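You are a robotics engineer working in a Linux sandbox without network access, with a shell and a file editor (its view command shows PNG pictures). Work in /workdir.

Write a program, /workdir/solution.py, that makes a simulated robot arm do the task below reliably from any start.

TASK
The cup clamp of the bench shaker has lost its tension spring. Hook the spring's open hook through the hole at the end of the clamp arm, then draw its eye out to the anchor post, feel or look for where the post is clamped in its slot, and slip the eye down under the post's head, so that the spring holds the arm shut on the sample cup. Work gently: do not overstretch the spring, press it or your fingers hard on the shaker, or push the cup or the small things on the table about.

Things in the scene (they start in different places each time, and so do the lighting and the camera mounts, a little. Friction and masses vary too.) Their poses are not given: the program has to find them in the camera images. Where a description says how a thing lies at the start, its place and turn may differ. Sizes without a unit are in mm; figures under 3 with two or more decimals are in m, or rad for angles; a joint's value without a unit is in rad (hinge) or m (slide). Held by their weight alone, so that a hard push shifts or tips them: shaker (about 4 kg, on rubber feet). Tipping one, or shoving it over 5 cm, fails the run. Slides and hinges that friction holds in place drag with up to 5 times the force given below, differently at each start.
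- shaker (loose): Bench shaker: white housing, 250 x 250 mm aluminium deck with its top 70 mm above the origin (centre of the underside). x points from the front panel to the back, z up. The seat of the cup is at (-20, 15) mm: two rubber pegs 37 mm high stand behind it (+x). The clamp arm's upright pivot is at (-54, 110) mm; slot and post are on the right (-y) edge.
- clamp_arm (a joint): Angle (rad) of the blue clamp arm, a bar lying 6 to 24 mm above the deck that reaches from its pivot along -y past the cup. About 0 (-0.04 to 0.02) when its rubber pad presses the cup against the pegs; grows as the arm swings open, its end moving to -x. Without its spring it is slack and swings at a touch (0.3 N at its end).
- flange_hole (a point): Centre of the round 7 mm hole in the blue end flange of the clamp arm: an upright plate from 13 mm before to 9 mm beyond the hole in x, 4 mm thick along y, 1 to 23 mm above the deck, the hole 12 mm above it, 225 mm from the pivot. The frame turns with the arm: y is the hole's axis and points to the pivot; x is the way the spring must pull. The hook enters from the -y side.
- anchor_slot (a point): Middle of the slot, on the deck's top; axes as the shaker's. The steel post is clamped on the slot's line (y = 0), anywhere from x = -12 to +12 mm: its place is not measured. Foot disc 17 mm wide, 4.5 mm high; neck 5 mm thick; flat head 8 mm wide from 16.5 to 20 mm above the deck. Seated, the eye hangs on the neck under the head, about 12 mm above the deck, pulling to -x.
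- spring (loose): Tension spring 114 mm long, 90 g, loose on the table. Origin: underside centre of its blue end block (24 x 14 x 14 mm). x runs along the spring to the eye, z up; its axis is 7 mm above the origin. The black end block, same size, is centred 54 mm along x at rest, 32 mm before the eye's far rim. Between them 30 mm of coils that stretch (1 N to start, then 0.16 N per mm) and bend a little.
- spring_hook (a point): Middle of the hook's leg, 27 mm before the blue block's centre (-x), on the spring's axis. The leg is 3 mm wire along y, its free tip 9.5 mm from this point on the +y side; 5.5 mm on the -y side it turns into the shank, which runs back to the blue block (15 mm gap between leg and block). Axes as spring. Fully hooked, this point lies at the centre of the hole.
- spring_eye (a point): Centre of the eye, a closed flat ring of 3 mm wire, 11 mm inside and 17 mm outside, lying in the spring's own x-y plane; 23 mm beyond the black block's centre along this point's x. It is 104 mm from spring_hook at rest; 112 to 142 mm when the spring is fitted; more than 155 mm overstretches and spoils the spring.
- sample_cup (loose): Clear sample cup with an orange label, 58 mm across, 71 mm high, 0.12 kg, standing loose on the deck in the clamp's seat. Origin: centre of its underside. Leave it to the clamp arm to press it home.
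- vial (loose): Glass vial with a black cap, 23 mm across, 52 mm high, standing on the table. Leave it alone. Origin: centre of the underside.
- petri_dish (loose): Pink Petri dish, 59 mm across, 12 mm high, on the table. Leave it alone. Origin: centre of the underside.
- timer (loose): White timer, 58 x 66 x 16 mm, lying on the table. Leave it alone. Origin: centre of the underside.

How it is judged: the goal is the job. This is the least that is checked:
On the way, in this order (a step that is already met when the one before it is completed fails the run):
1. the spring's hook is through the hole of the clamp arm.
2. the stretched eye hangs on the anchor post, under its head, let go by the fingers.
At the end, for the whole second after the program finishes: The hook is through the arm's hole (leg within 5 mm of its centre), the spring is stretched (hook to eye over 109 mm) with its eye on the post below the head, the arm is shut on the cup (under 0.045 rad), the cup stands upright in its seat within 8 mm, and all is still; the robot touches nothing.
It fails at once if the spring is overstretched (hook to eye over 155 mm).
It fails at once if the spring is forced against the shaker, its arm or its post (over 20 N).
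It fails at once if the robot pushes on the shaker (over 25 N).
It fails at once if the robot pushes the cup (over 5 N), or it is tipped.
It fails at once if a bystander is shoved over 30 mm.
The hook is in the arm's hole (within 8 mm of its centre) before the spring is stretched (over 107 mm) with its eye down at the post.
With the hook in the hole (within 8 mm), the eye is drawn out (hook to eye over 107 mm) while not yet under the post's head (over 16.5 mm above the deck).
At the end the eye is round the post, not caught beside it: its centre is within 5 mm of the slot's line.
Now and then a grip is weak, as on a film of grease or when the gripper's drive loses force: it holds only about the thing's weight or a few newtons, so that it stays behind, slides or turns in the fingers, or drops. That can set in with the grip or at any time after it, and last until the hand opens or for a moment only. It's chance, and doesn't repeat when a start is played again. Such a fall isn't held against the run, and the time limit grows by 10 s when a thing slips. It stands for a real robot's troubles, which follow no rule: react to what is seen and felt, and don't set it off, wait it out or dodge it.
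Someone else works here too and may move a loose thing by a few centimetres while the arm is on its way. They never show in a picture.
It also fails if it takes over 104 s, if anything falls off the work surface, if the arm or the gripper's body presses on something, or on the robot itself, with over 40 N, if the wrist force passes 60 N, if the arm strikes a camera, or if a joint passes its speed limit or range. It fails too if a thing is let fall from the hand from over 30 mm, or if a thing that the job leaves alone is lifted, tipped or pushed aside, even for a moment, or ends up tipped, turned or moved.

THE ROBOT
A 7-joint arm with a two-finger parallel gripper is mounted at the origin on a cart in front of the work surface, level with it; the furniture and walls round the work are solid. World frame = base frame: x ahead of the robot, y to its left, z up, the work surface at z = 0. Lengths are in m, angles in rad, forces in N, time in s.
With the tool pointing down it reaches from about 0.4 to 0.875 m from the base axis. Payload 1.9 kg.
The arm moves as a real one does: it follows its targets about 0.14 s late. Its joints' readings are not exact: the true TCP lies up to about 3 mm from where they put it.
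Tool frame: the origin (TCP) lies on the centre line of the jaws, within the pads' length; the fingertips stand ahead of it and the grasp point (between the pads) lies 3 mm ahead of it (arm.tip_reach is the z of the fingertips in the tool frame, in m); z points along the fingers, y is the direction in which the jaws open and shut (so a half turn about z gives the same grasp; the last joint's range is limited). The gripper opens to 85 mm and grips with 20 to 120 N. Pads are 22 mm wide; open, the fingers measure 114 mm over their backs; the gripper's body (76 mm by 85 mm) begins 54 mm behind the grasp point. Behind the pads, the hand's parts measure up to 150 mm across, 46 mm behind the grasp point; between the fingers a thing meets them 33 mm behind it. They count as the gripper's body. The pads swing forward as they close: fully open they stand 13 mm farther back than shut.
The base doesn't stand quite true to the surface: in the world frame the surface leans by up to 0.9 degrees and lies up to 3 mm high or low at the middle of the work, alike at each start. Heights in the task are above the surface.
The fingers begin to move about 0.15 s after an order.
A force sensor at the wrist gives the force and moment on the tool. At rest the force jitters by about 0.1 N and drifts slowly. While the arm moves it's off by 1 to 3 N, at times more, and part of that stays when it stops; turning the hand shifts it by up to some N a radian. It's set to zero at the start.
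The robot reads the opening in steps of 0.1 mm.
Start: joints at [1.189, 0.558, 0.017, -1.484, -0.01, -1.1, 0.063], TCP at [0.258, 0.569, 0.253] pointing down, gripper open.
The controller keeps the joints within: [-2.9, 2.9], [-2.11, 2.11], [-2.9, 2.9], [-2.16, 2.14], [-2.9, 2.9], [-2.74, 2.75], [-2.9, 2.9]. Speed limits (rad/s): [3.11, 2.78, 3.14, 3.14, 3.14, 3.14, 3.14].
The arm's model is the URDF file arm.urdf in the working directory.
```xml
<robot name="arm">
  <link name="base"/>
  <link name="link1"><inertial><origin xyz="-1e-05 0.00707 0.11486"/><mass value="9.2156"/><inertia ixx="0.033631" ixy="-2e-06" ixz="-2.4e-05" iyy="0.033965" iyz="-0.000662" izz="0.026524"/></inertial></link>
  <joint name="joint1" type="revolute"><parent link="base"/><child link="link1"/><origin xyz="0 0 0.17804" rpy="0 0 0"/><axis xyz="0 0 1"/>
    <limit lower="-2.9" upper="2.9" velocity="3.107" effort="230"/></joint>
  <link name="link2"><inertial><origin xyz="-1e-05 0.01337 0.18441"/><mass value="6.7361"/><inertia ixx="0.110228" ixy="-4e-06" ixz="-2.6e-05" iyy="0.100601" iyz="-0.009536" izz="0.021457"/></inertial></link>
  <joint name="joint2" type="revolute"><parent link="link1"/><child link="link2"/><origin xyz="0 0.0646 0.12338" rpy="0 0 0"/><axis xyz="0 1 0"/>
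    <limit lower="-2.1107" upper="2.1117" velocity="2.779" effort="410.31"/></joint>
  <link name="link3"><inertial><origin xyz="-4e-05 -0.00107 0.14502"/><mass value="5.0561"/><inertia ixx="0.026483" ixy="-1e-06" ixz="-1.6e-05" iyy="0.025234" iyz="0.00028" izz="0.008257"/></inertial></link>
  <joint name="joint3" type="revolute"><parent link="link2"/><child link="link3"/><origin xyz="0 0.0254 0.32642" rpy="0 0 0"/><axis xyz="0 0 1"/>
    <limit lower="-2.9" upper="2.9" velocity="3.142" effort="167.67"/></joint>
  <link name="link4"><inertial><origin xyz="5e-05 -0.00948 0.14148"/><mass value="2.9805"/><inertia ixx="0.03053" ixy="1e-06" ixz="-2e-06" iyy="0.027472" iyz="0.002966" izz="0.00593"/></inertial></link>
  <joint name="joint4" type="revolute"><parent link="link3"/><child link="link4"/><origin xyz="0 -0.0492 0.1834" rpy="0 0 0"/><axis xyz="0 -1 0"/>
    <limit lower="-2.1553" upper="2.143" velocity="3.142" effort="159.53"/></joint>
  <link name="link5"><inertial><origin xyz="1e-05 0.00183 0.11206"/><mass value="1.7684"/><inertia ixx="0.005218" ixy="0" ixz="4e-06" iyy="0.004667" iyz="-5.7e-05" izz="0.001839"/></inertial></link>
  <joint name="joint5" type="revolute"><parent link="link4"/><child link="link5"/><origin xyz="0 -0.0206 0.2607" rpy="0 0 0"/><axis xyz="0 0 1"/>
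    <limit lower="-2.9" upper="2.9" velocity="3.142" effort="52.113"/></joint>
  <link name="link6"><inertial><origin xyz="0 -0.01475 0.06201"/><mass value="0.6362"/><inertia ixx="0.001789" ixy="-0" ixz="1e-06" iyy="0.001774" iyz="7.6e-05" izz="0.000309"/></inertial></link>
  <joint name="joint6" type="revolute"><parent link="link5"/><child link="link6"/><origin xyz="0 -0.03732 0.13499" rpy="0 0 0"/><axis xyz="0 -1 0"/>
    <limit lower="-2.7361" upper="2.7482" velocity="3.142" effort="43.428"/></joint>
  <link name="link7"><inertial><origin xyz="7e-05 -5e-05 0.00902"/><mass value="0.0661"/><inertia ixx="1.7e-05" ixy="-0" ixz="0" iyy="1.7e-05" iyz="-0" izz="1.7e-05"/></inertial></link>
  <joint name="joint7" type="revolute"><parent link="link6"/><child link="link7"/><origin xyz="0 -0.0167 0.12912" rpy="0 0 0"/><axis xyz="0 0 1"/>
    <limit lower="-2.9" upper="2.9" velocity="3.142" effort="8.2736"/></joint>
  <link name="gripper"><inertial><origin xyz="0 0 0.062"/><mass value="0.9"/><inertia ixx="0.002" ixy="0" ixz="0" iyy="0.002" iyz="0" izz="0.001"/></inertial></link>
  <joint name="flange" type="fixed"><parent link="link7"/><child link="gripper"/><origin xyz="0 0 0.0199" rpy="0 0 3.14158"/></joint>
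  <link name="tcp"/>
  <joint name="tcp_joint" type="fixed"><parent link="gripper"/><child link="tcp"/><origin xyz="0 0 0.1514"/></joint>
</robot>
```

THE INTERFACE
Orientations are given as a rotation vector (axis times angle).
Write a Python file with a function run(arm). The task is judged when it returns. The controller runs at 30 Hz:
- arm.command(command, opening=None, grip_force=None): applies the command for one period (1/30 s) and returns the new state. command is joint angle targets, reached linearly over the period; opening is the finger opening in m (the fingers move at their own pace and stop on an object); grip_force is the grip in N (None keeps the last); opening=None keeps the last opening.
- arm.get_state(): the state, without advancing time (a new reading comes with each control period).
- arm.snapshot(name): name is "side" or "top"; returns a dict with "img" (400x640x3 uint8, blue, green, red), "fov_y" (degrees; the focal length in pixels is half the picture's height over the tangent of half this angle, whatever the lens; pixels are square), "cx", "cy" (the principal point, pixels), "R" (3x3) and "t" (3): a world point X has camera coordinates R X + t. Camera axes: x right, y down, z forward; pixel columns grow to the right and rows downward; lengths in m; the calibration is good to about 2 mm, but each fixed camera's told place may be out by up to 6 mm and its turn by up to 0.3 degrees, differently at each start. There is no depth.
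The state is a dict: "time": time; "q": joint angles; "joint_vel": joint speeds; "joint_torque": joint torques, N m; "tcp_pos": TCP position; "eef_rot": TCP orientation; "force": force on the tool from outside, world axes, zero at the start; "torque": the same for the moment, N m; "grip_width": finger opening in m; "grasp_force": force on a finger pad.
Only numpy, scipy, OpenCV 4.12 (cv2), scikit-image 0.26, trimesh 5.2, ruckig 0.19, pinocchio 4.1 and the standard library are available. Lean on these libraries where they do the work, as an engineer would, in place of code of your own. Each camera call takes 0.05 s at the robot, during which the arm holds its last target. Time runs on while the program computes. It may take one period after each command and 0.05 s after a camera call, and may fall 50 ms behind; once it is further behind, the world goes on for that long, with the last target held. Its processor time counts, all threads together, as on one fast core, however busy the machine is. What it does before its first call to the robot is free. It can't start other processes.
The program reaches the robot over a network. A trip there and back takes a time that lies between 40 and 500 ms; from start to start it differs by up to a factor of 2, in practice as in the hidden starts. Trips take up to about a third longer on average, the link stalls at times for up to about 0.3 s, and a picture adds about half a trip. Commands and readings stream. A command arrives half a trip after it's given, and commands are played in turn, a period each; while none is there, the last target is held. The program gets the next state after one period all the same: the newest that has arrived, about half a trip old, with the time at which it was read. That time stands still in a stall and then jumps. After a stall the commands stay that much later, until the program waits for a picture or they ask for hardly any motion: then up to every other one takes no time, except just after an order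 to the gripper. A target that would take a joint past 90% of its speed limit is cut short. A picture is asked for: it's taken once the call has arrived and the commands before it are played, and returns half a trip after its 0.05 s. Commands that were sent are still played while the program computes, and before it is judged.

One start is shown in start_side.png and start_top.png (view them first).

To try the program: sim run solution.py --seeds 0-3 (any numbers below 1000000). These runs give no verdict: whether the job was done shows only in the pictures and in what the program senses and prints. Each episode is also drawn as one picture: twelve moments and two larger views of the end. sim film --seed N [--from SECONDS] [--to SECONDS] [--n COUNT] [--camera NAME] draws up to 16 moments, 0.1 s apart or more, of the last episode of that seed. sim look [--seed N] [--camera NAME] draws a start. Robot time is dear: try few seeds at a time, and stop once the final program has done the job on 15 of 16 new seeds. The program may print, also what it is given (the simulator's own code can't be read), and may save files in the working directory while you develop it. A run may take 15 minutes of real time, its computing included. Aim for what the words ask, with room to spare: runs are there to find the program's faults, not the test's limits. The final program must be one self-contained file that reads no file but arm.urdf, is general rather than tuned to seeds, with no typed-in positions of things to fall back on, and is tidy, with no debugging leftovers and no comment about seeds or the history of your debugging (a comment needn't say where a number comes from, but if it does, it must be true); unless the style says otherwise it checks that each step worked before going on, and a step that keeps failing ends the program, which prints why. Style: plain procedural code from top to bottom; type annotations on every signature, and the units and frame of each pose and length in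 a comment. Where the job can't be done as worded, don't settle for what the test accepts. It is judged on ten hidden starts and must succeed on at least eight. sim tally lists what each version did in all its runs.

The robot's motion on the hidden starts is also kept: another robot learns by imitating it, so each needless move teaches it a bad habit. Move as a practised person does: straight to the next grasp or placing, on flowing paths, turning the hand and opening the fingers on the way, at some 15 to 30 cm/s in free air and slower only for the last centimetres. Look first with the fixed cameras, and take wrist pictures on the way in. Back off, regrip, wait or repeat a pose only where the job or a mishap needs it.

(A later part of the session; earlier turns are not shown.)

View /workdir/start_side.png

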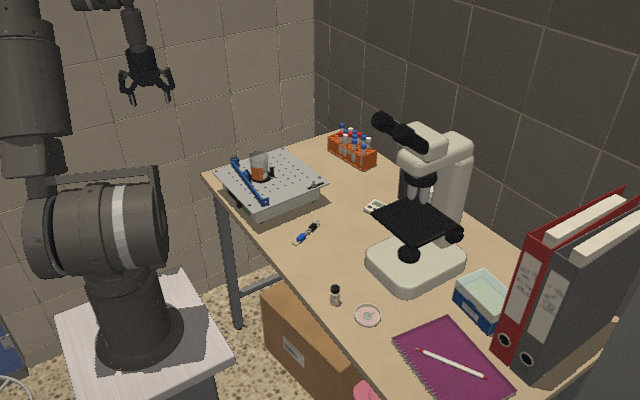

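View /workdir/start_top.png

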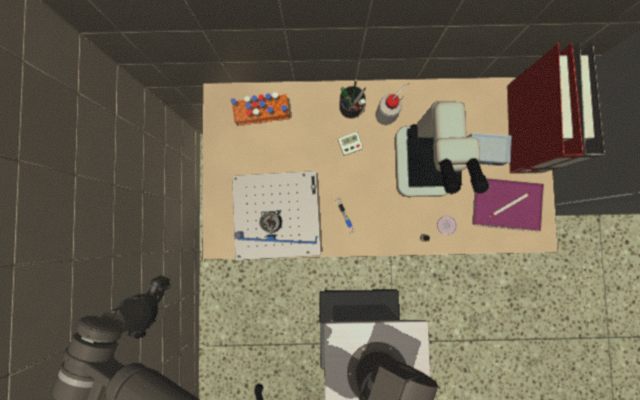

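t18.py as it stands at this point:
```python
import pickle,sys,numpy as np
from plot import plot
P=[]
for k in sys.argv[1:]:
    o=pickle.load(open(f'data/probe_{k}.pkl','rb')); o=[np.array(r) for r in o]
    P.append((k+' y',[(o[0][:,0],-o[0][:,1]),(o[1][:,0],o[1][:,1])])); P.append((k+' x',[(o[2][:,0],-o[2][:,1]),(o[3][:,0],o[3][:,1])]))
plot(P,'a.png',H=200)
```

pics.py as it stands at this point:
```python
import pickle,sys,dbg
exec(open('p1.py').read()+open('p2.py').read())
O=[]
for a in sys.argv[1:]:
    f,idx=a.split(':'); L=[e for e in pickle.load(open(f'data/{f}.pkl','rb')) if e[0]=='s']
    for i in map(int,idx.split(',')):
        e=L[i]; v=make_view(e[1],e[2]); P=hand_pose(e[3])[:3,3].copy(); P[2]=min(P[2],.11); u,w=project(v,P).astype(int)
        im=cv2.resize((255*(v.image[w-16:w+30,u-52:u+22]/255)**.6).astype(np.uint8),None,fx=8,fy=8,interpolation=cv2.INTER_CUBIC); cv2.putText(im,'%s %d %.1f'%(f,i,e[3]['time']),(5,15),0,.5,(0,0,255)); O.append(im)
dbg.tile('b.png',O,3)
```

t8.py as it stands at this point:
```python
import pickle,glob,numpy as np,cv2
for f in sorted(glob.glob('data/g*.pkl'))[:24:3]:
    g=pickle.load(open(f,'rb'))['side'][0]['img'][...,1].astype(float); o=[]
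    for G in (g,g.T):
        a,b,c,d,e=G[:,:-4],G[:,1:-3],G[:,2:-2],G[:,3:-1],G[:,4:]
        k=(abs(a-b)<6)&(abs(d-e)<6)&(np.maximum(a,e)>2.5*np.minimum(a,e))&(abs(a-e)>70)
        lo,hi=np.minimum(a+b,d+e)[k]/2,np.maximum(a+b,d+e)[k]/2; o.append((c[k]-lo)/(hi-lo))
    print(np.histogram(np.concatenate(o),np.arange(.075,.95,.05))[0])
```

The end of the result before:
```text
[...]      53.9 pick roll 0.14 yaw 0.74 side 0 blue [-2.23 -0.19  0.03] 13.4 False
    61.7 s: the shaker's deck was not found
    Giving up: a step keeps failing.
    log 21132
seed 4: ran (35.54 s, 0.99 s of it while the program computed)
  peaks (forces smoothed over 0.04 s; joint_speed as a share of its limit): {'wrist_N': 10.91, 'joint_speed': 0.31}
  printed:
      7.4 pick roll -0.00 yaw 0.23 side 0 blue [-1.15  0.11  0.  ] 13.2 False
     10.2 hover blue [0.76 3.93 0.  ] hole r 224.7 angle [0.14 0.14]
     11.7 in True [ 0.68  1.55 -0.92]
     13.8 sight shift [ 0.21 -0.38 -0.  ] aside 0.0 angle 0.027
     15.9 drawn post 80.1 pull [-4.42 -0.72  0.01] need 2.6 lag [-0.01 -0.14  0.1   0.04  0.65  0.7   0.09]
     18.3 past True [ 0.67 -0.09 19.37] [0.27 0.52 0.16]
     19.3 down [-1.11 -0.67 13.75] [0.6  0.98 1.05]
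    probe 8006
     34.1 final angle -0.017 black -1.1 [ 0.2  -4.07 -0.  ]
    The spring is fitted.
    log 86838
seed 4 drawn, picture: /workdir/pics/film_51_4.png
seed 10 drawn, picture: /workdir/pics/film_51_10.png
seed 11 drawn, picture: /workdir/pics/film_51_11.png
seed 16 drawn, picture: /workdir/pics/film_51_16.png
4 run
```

```bash
cd /workdir && export OMP_NUM_THREADS=1 OPENBLAS_NUM_THREADS=1; python t18.py 7406 9372 8006; python pics.py r5_21132:1,2,3,4,5,6; python - <<'E'
import pickle
exec(open('p1.py').read()+open('p2.py').read())
np.set_printoptions(precision=3,suppress=True)
L=[e for e in pickle.load(open('data/r5_21132.pkl','rb')) if e[0]=='s']
v=make_view(L[0][1],'top'); deck=find_deck(v,(0.62,0.15),0.3,np.arange(-.4,.41,.025)); print(deck[:3,3],yaw_of(deck))
for e in L[1:6]:
    v=make_view(e[1],'side')
    for r,y in (.06,yaw_of(deck)+np.arange(-.2,.21,.025)),(.04,[yaw_of(deck)]):
        d=search_deck(v,deck[:2,3],r,y); print(d[:2,3],yaw_of(d), dot_centres(v,project(v,apply(d,DOTS)))[1].sum(),end=' | ')
    print()
cv2.imwrite('c.png',cv2.resize(L[3][1]['img'][60:300,180:480],None,fx=4,fy=4,interpolation=cv2.INTER_CUBIC))
E
```

View /workdir/a.png

View /workdir/b.png

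View /workdir/c.png

```text
[0.582 0.257 0.07 ] -0.03613072556643621
[0.587 0.262] -0.03613072556643627 17 | [0.587 0.262] -0.03613072556643621 17 | 
[0.587 0.262] -0.03613072556643627 22 | [0.587 0.262] -0.03613072556643621 22 | 
[0.587 0.262] -0.03613072556643627 5 | [0.587 0.262] -0.03613072556643621 5 | 
[0.587 0.262] -0.03613072556643627 17 | [0.587 0.262] -0.03613072556643621 17 | 
[0.587 0.262] -0.03613072556643627 19 | [0.587 0.262] -0.03613072556643621 19 |
```

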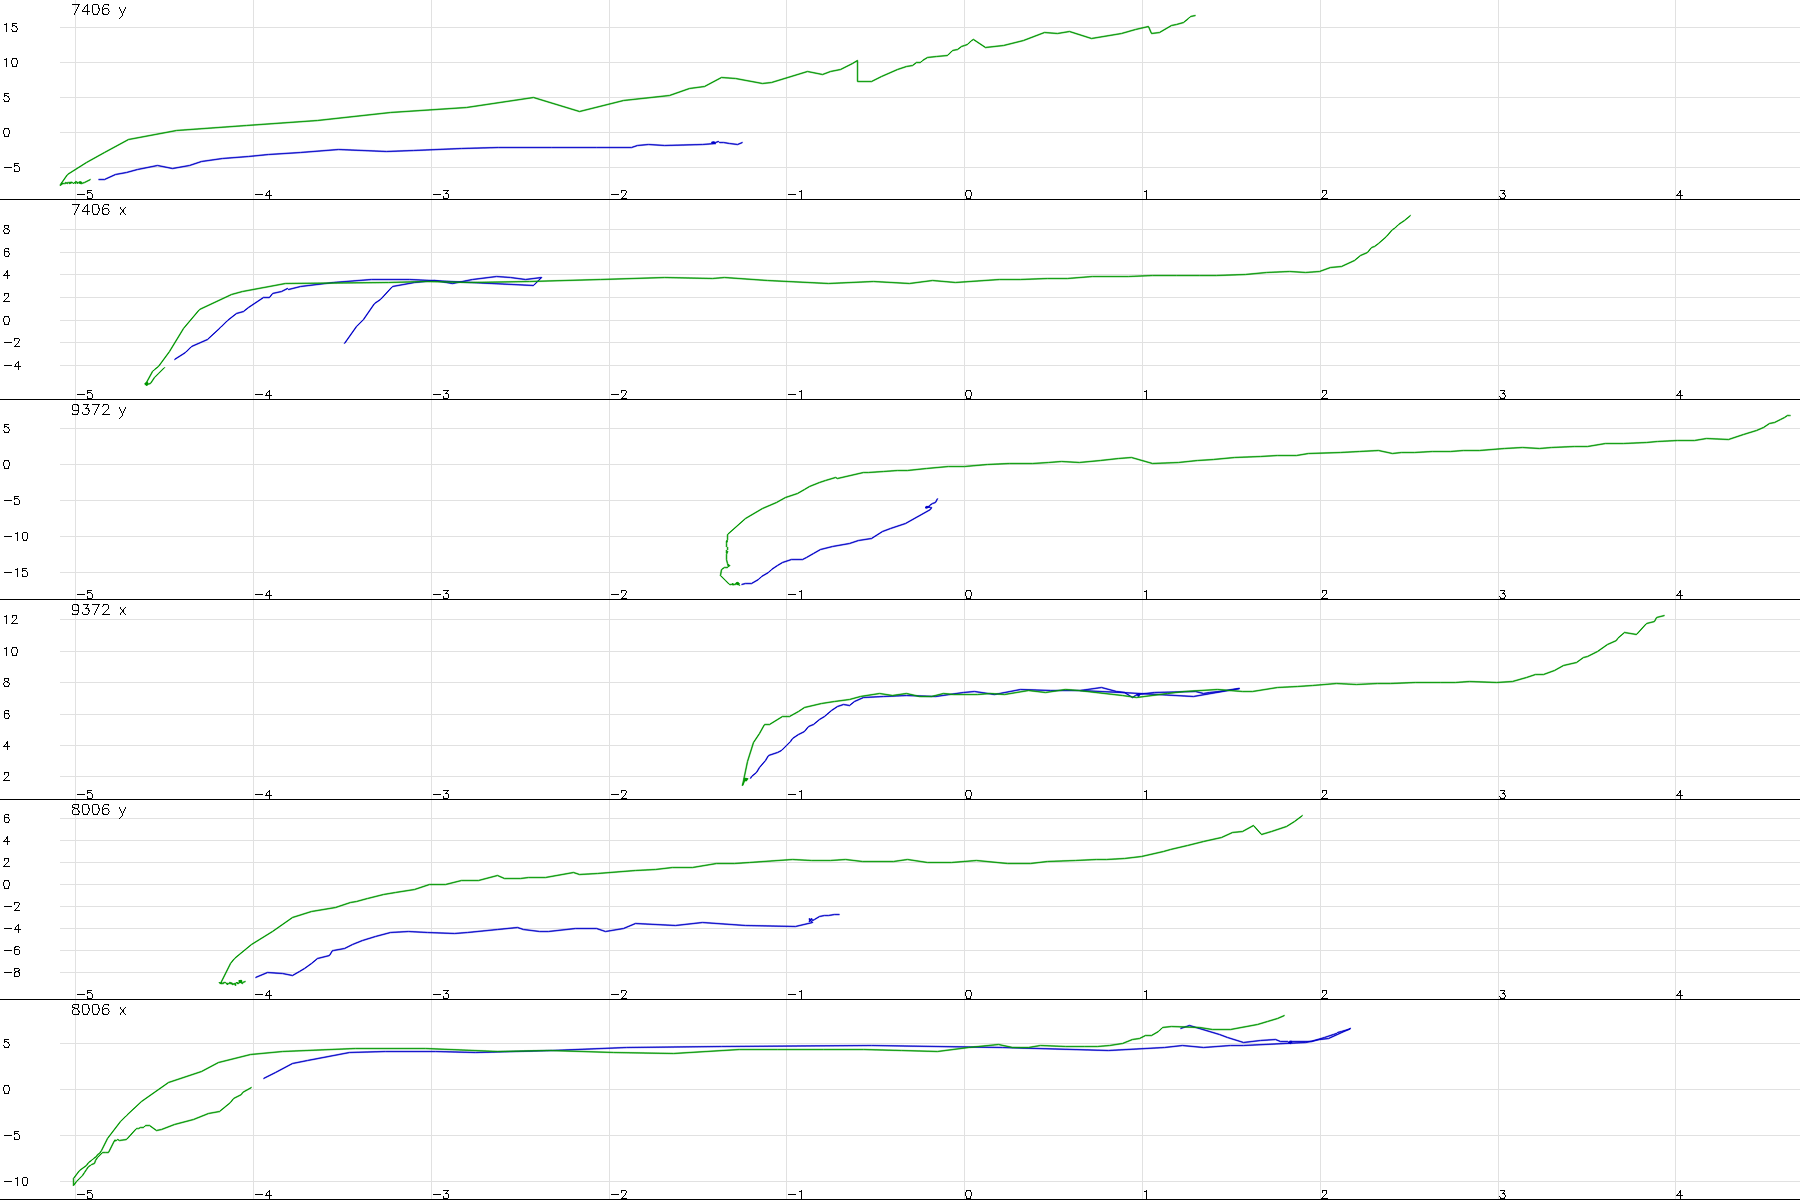

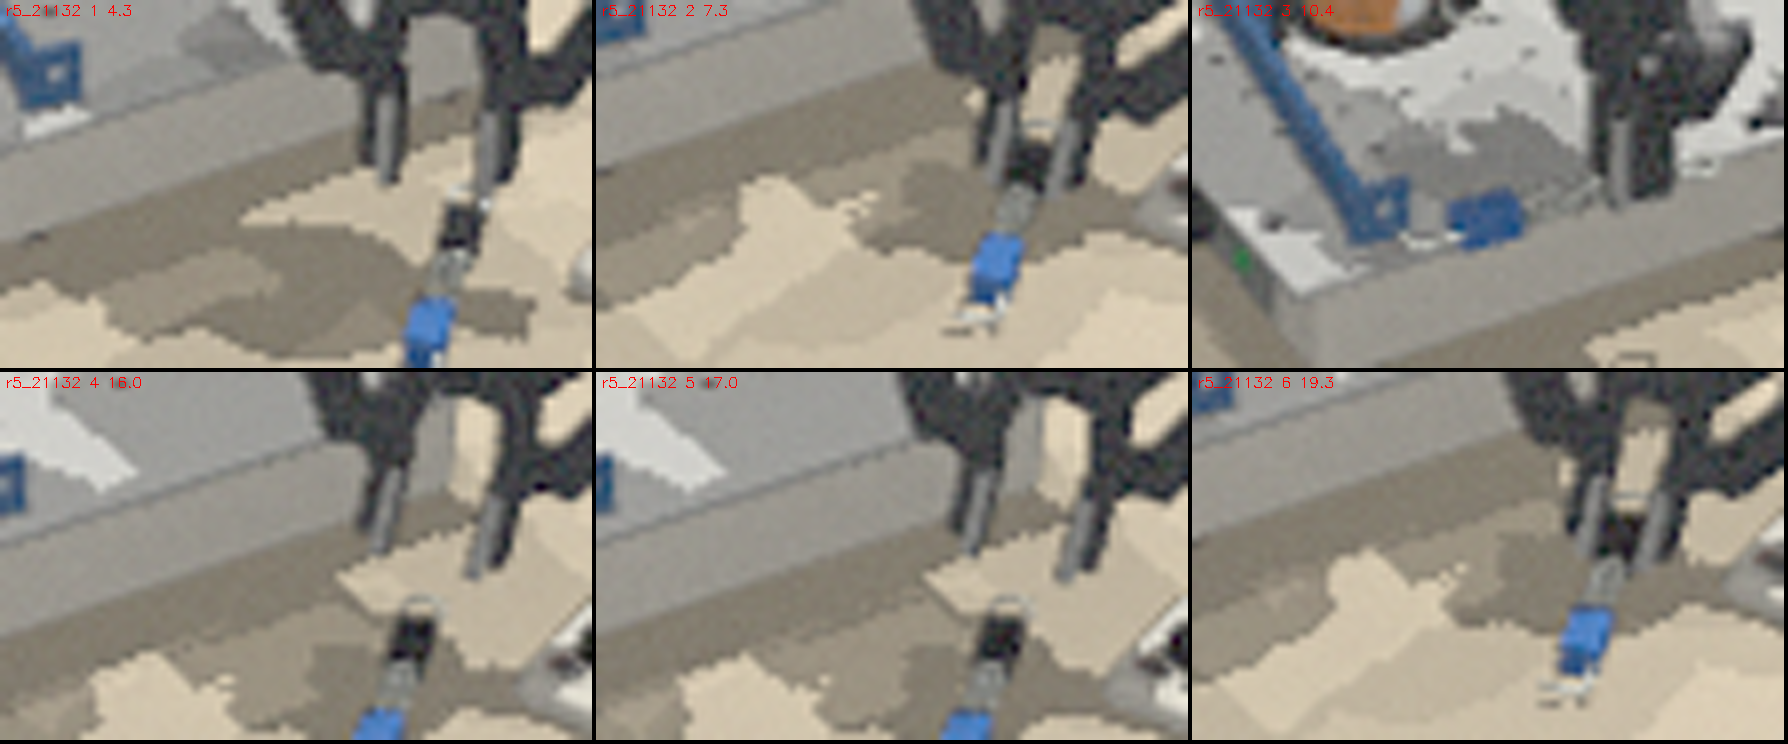

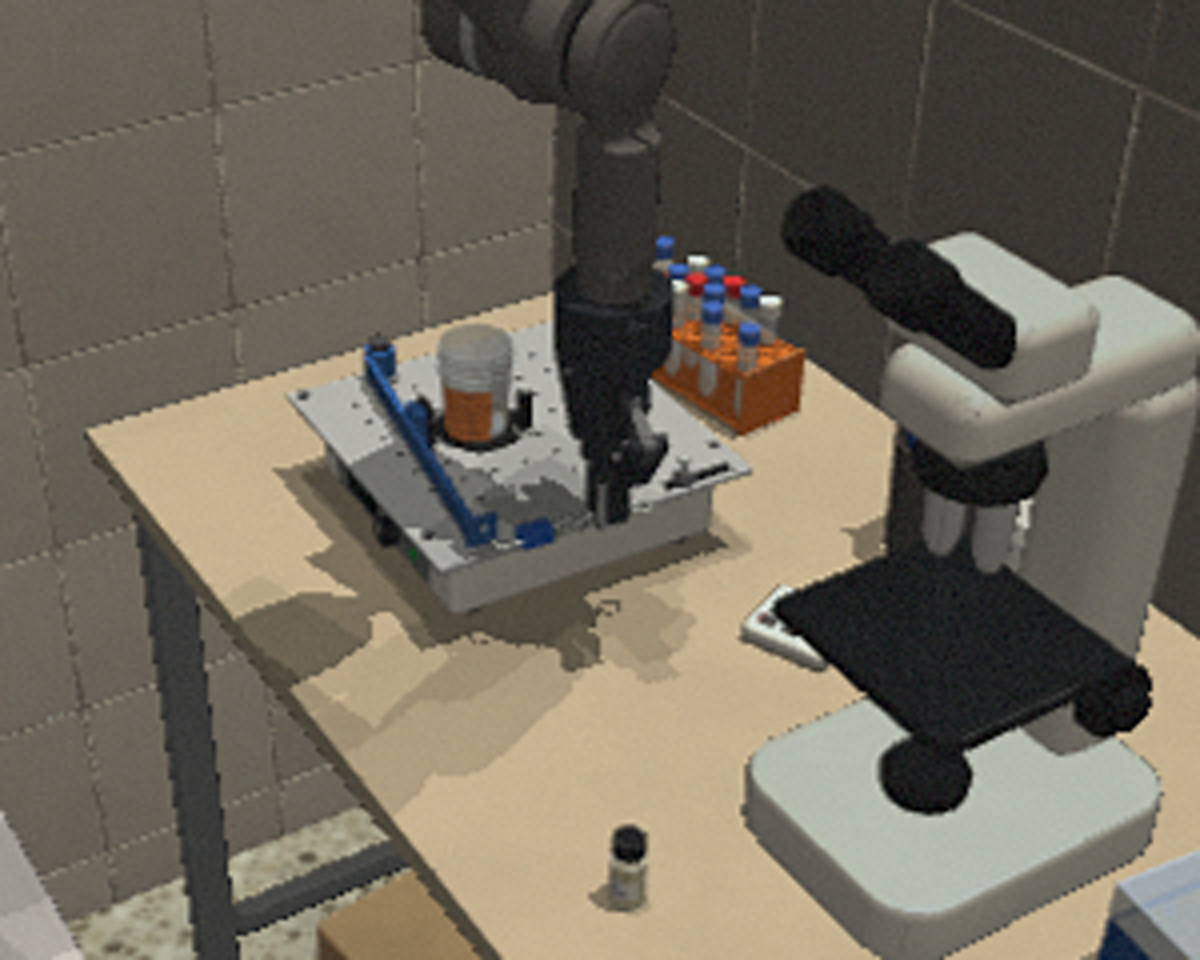

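```bash
cd /workdir && export OMP_NUM_THREADS=1 OPENBLAS_NUM_THREADS=1; python - <<'E'
import pickle,glob,dbg
exec(open('p1.py').read())
O=[]
for f in sorted(glob.glob('data/g*.pkl')):
    d=pickle.load(open(f,'rb')); v=make_view(d['top'][0],'top')
    x,y=np.meshgrid(np.arange(.85,.3,-.0016),np.arange(.22,-.26,-.0016),indexing='ij')
    P=np.dstack([x,y,0*x]); im=np.dstack([sample(v,v.image[...,c],P) for c in range(3)]).astype(np.uint8).copy(); cv2.putText(im,f[6:-4],(3,15),0,.5,(0,0,255)); O.append(im)
dbg.tile('b.png',O,6)
E
```

View /workdir/b.png

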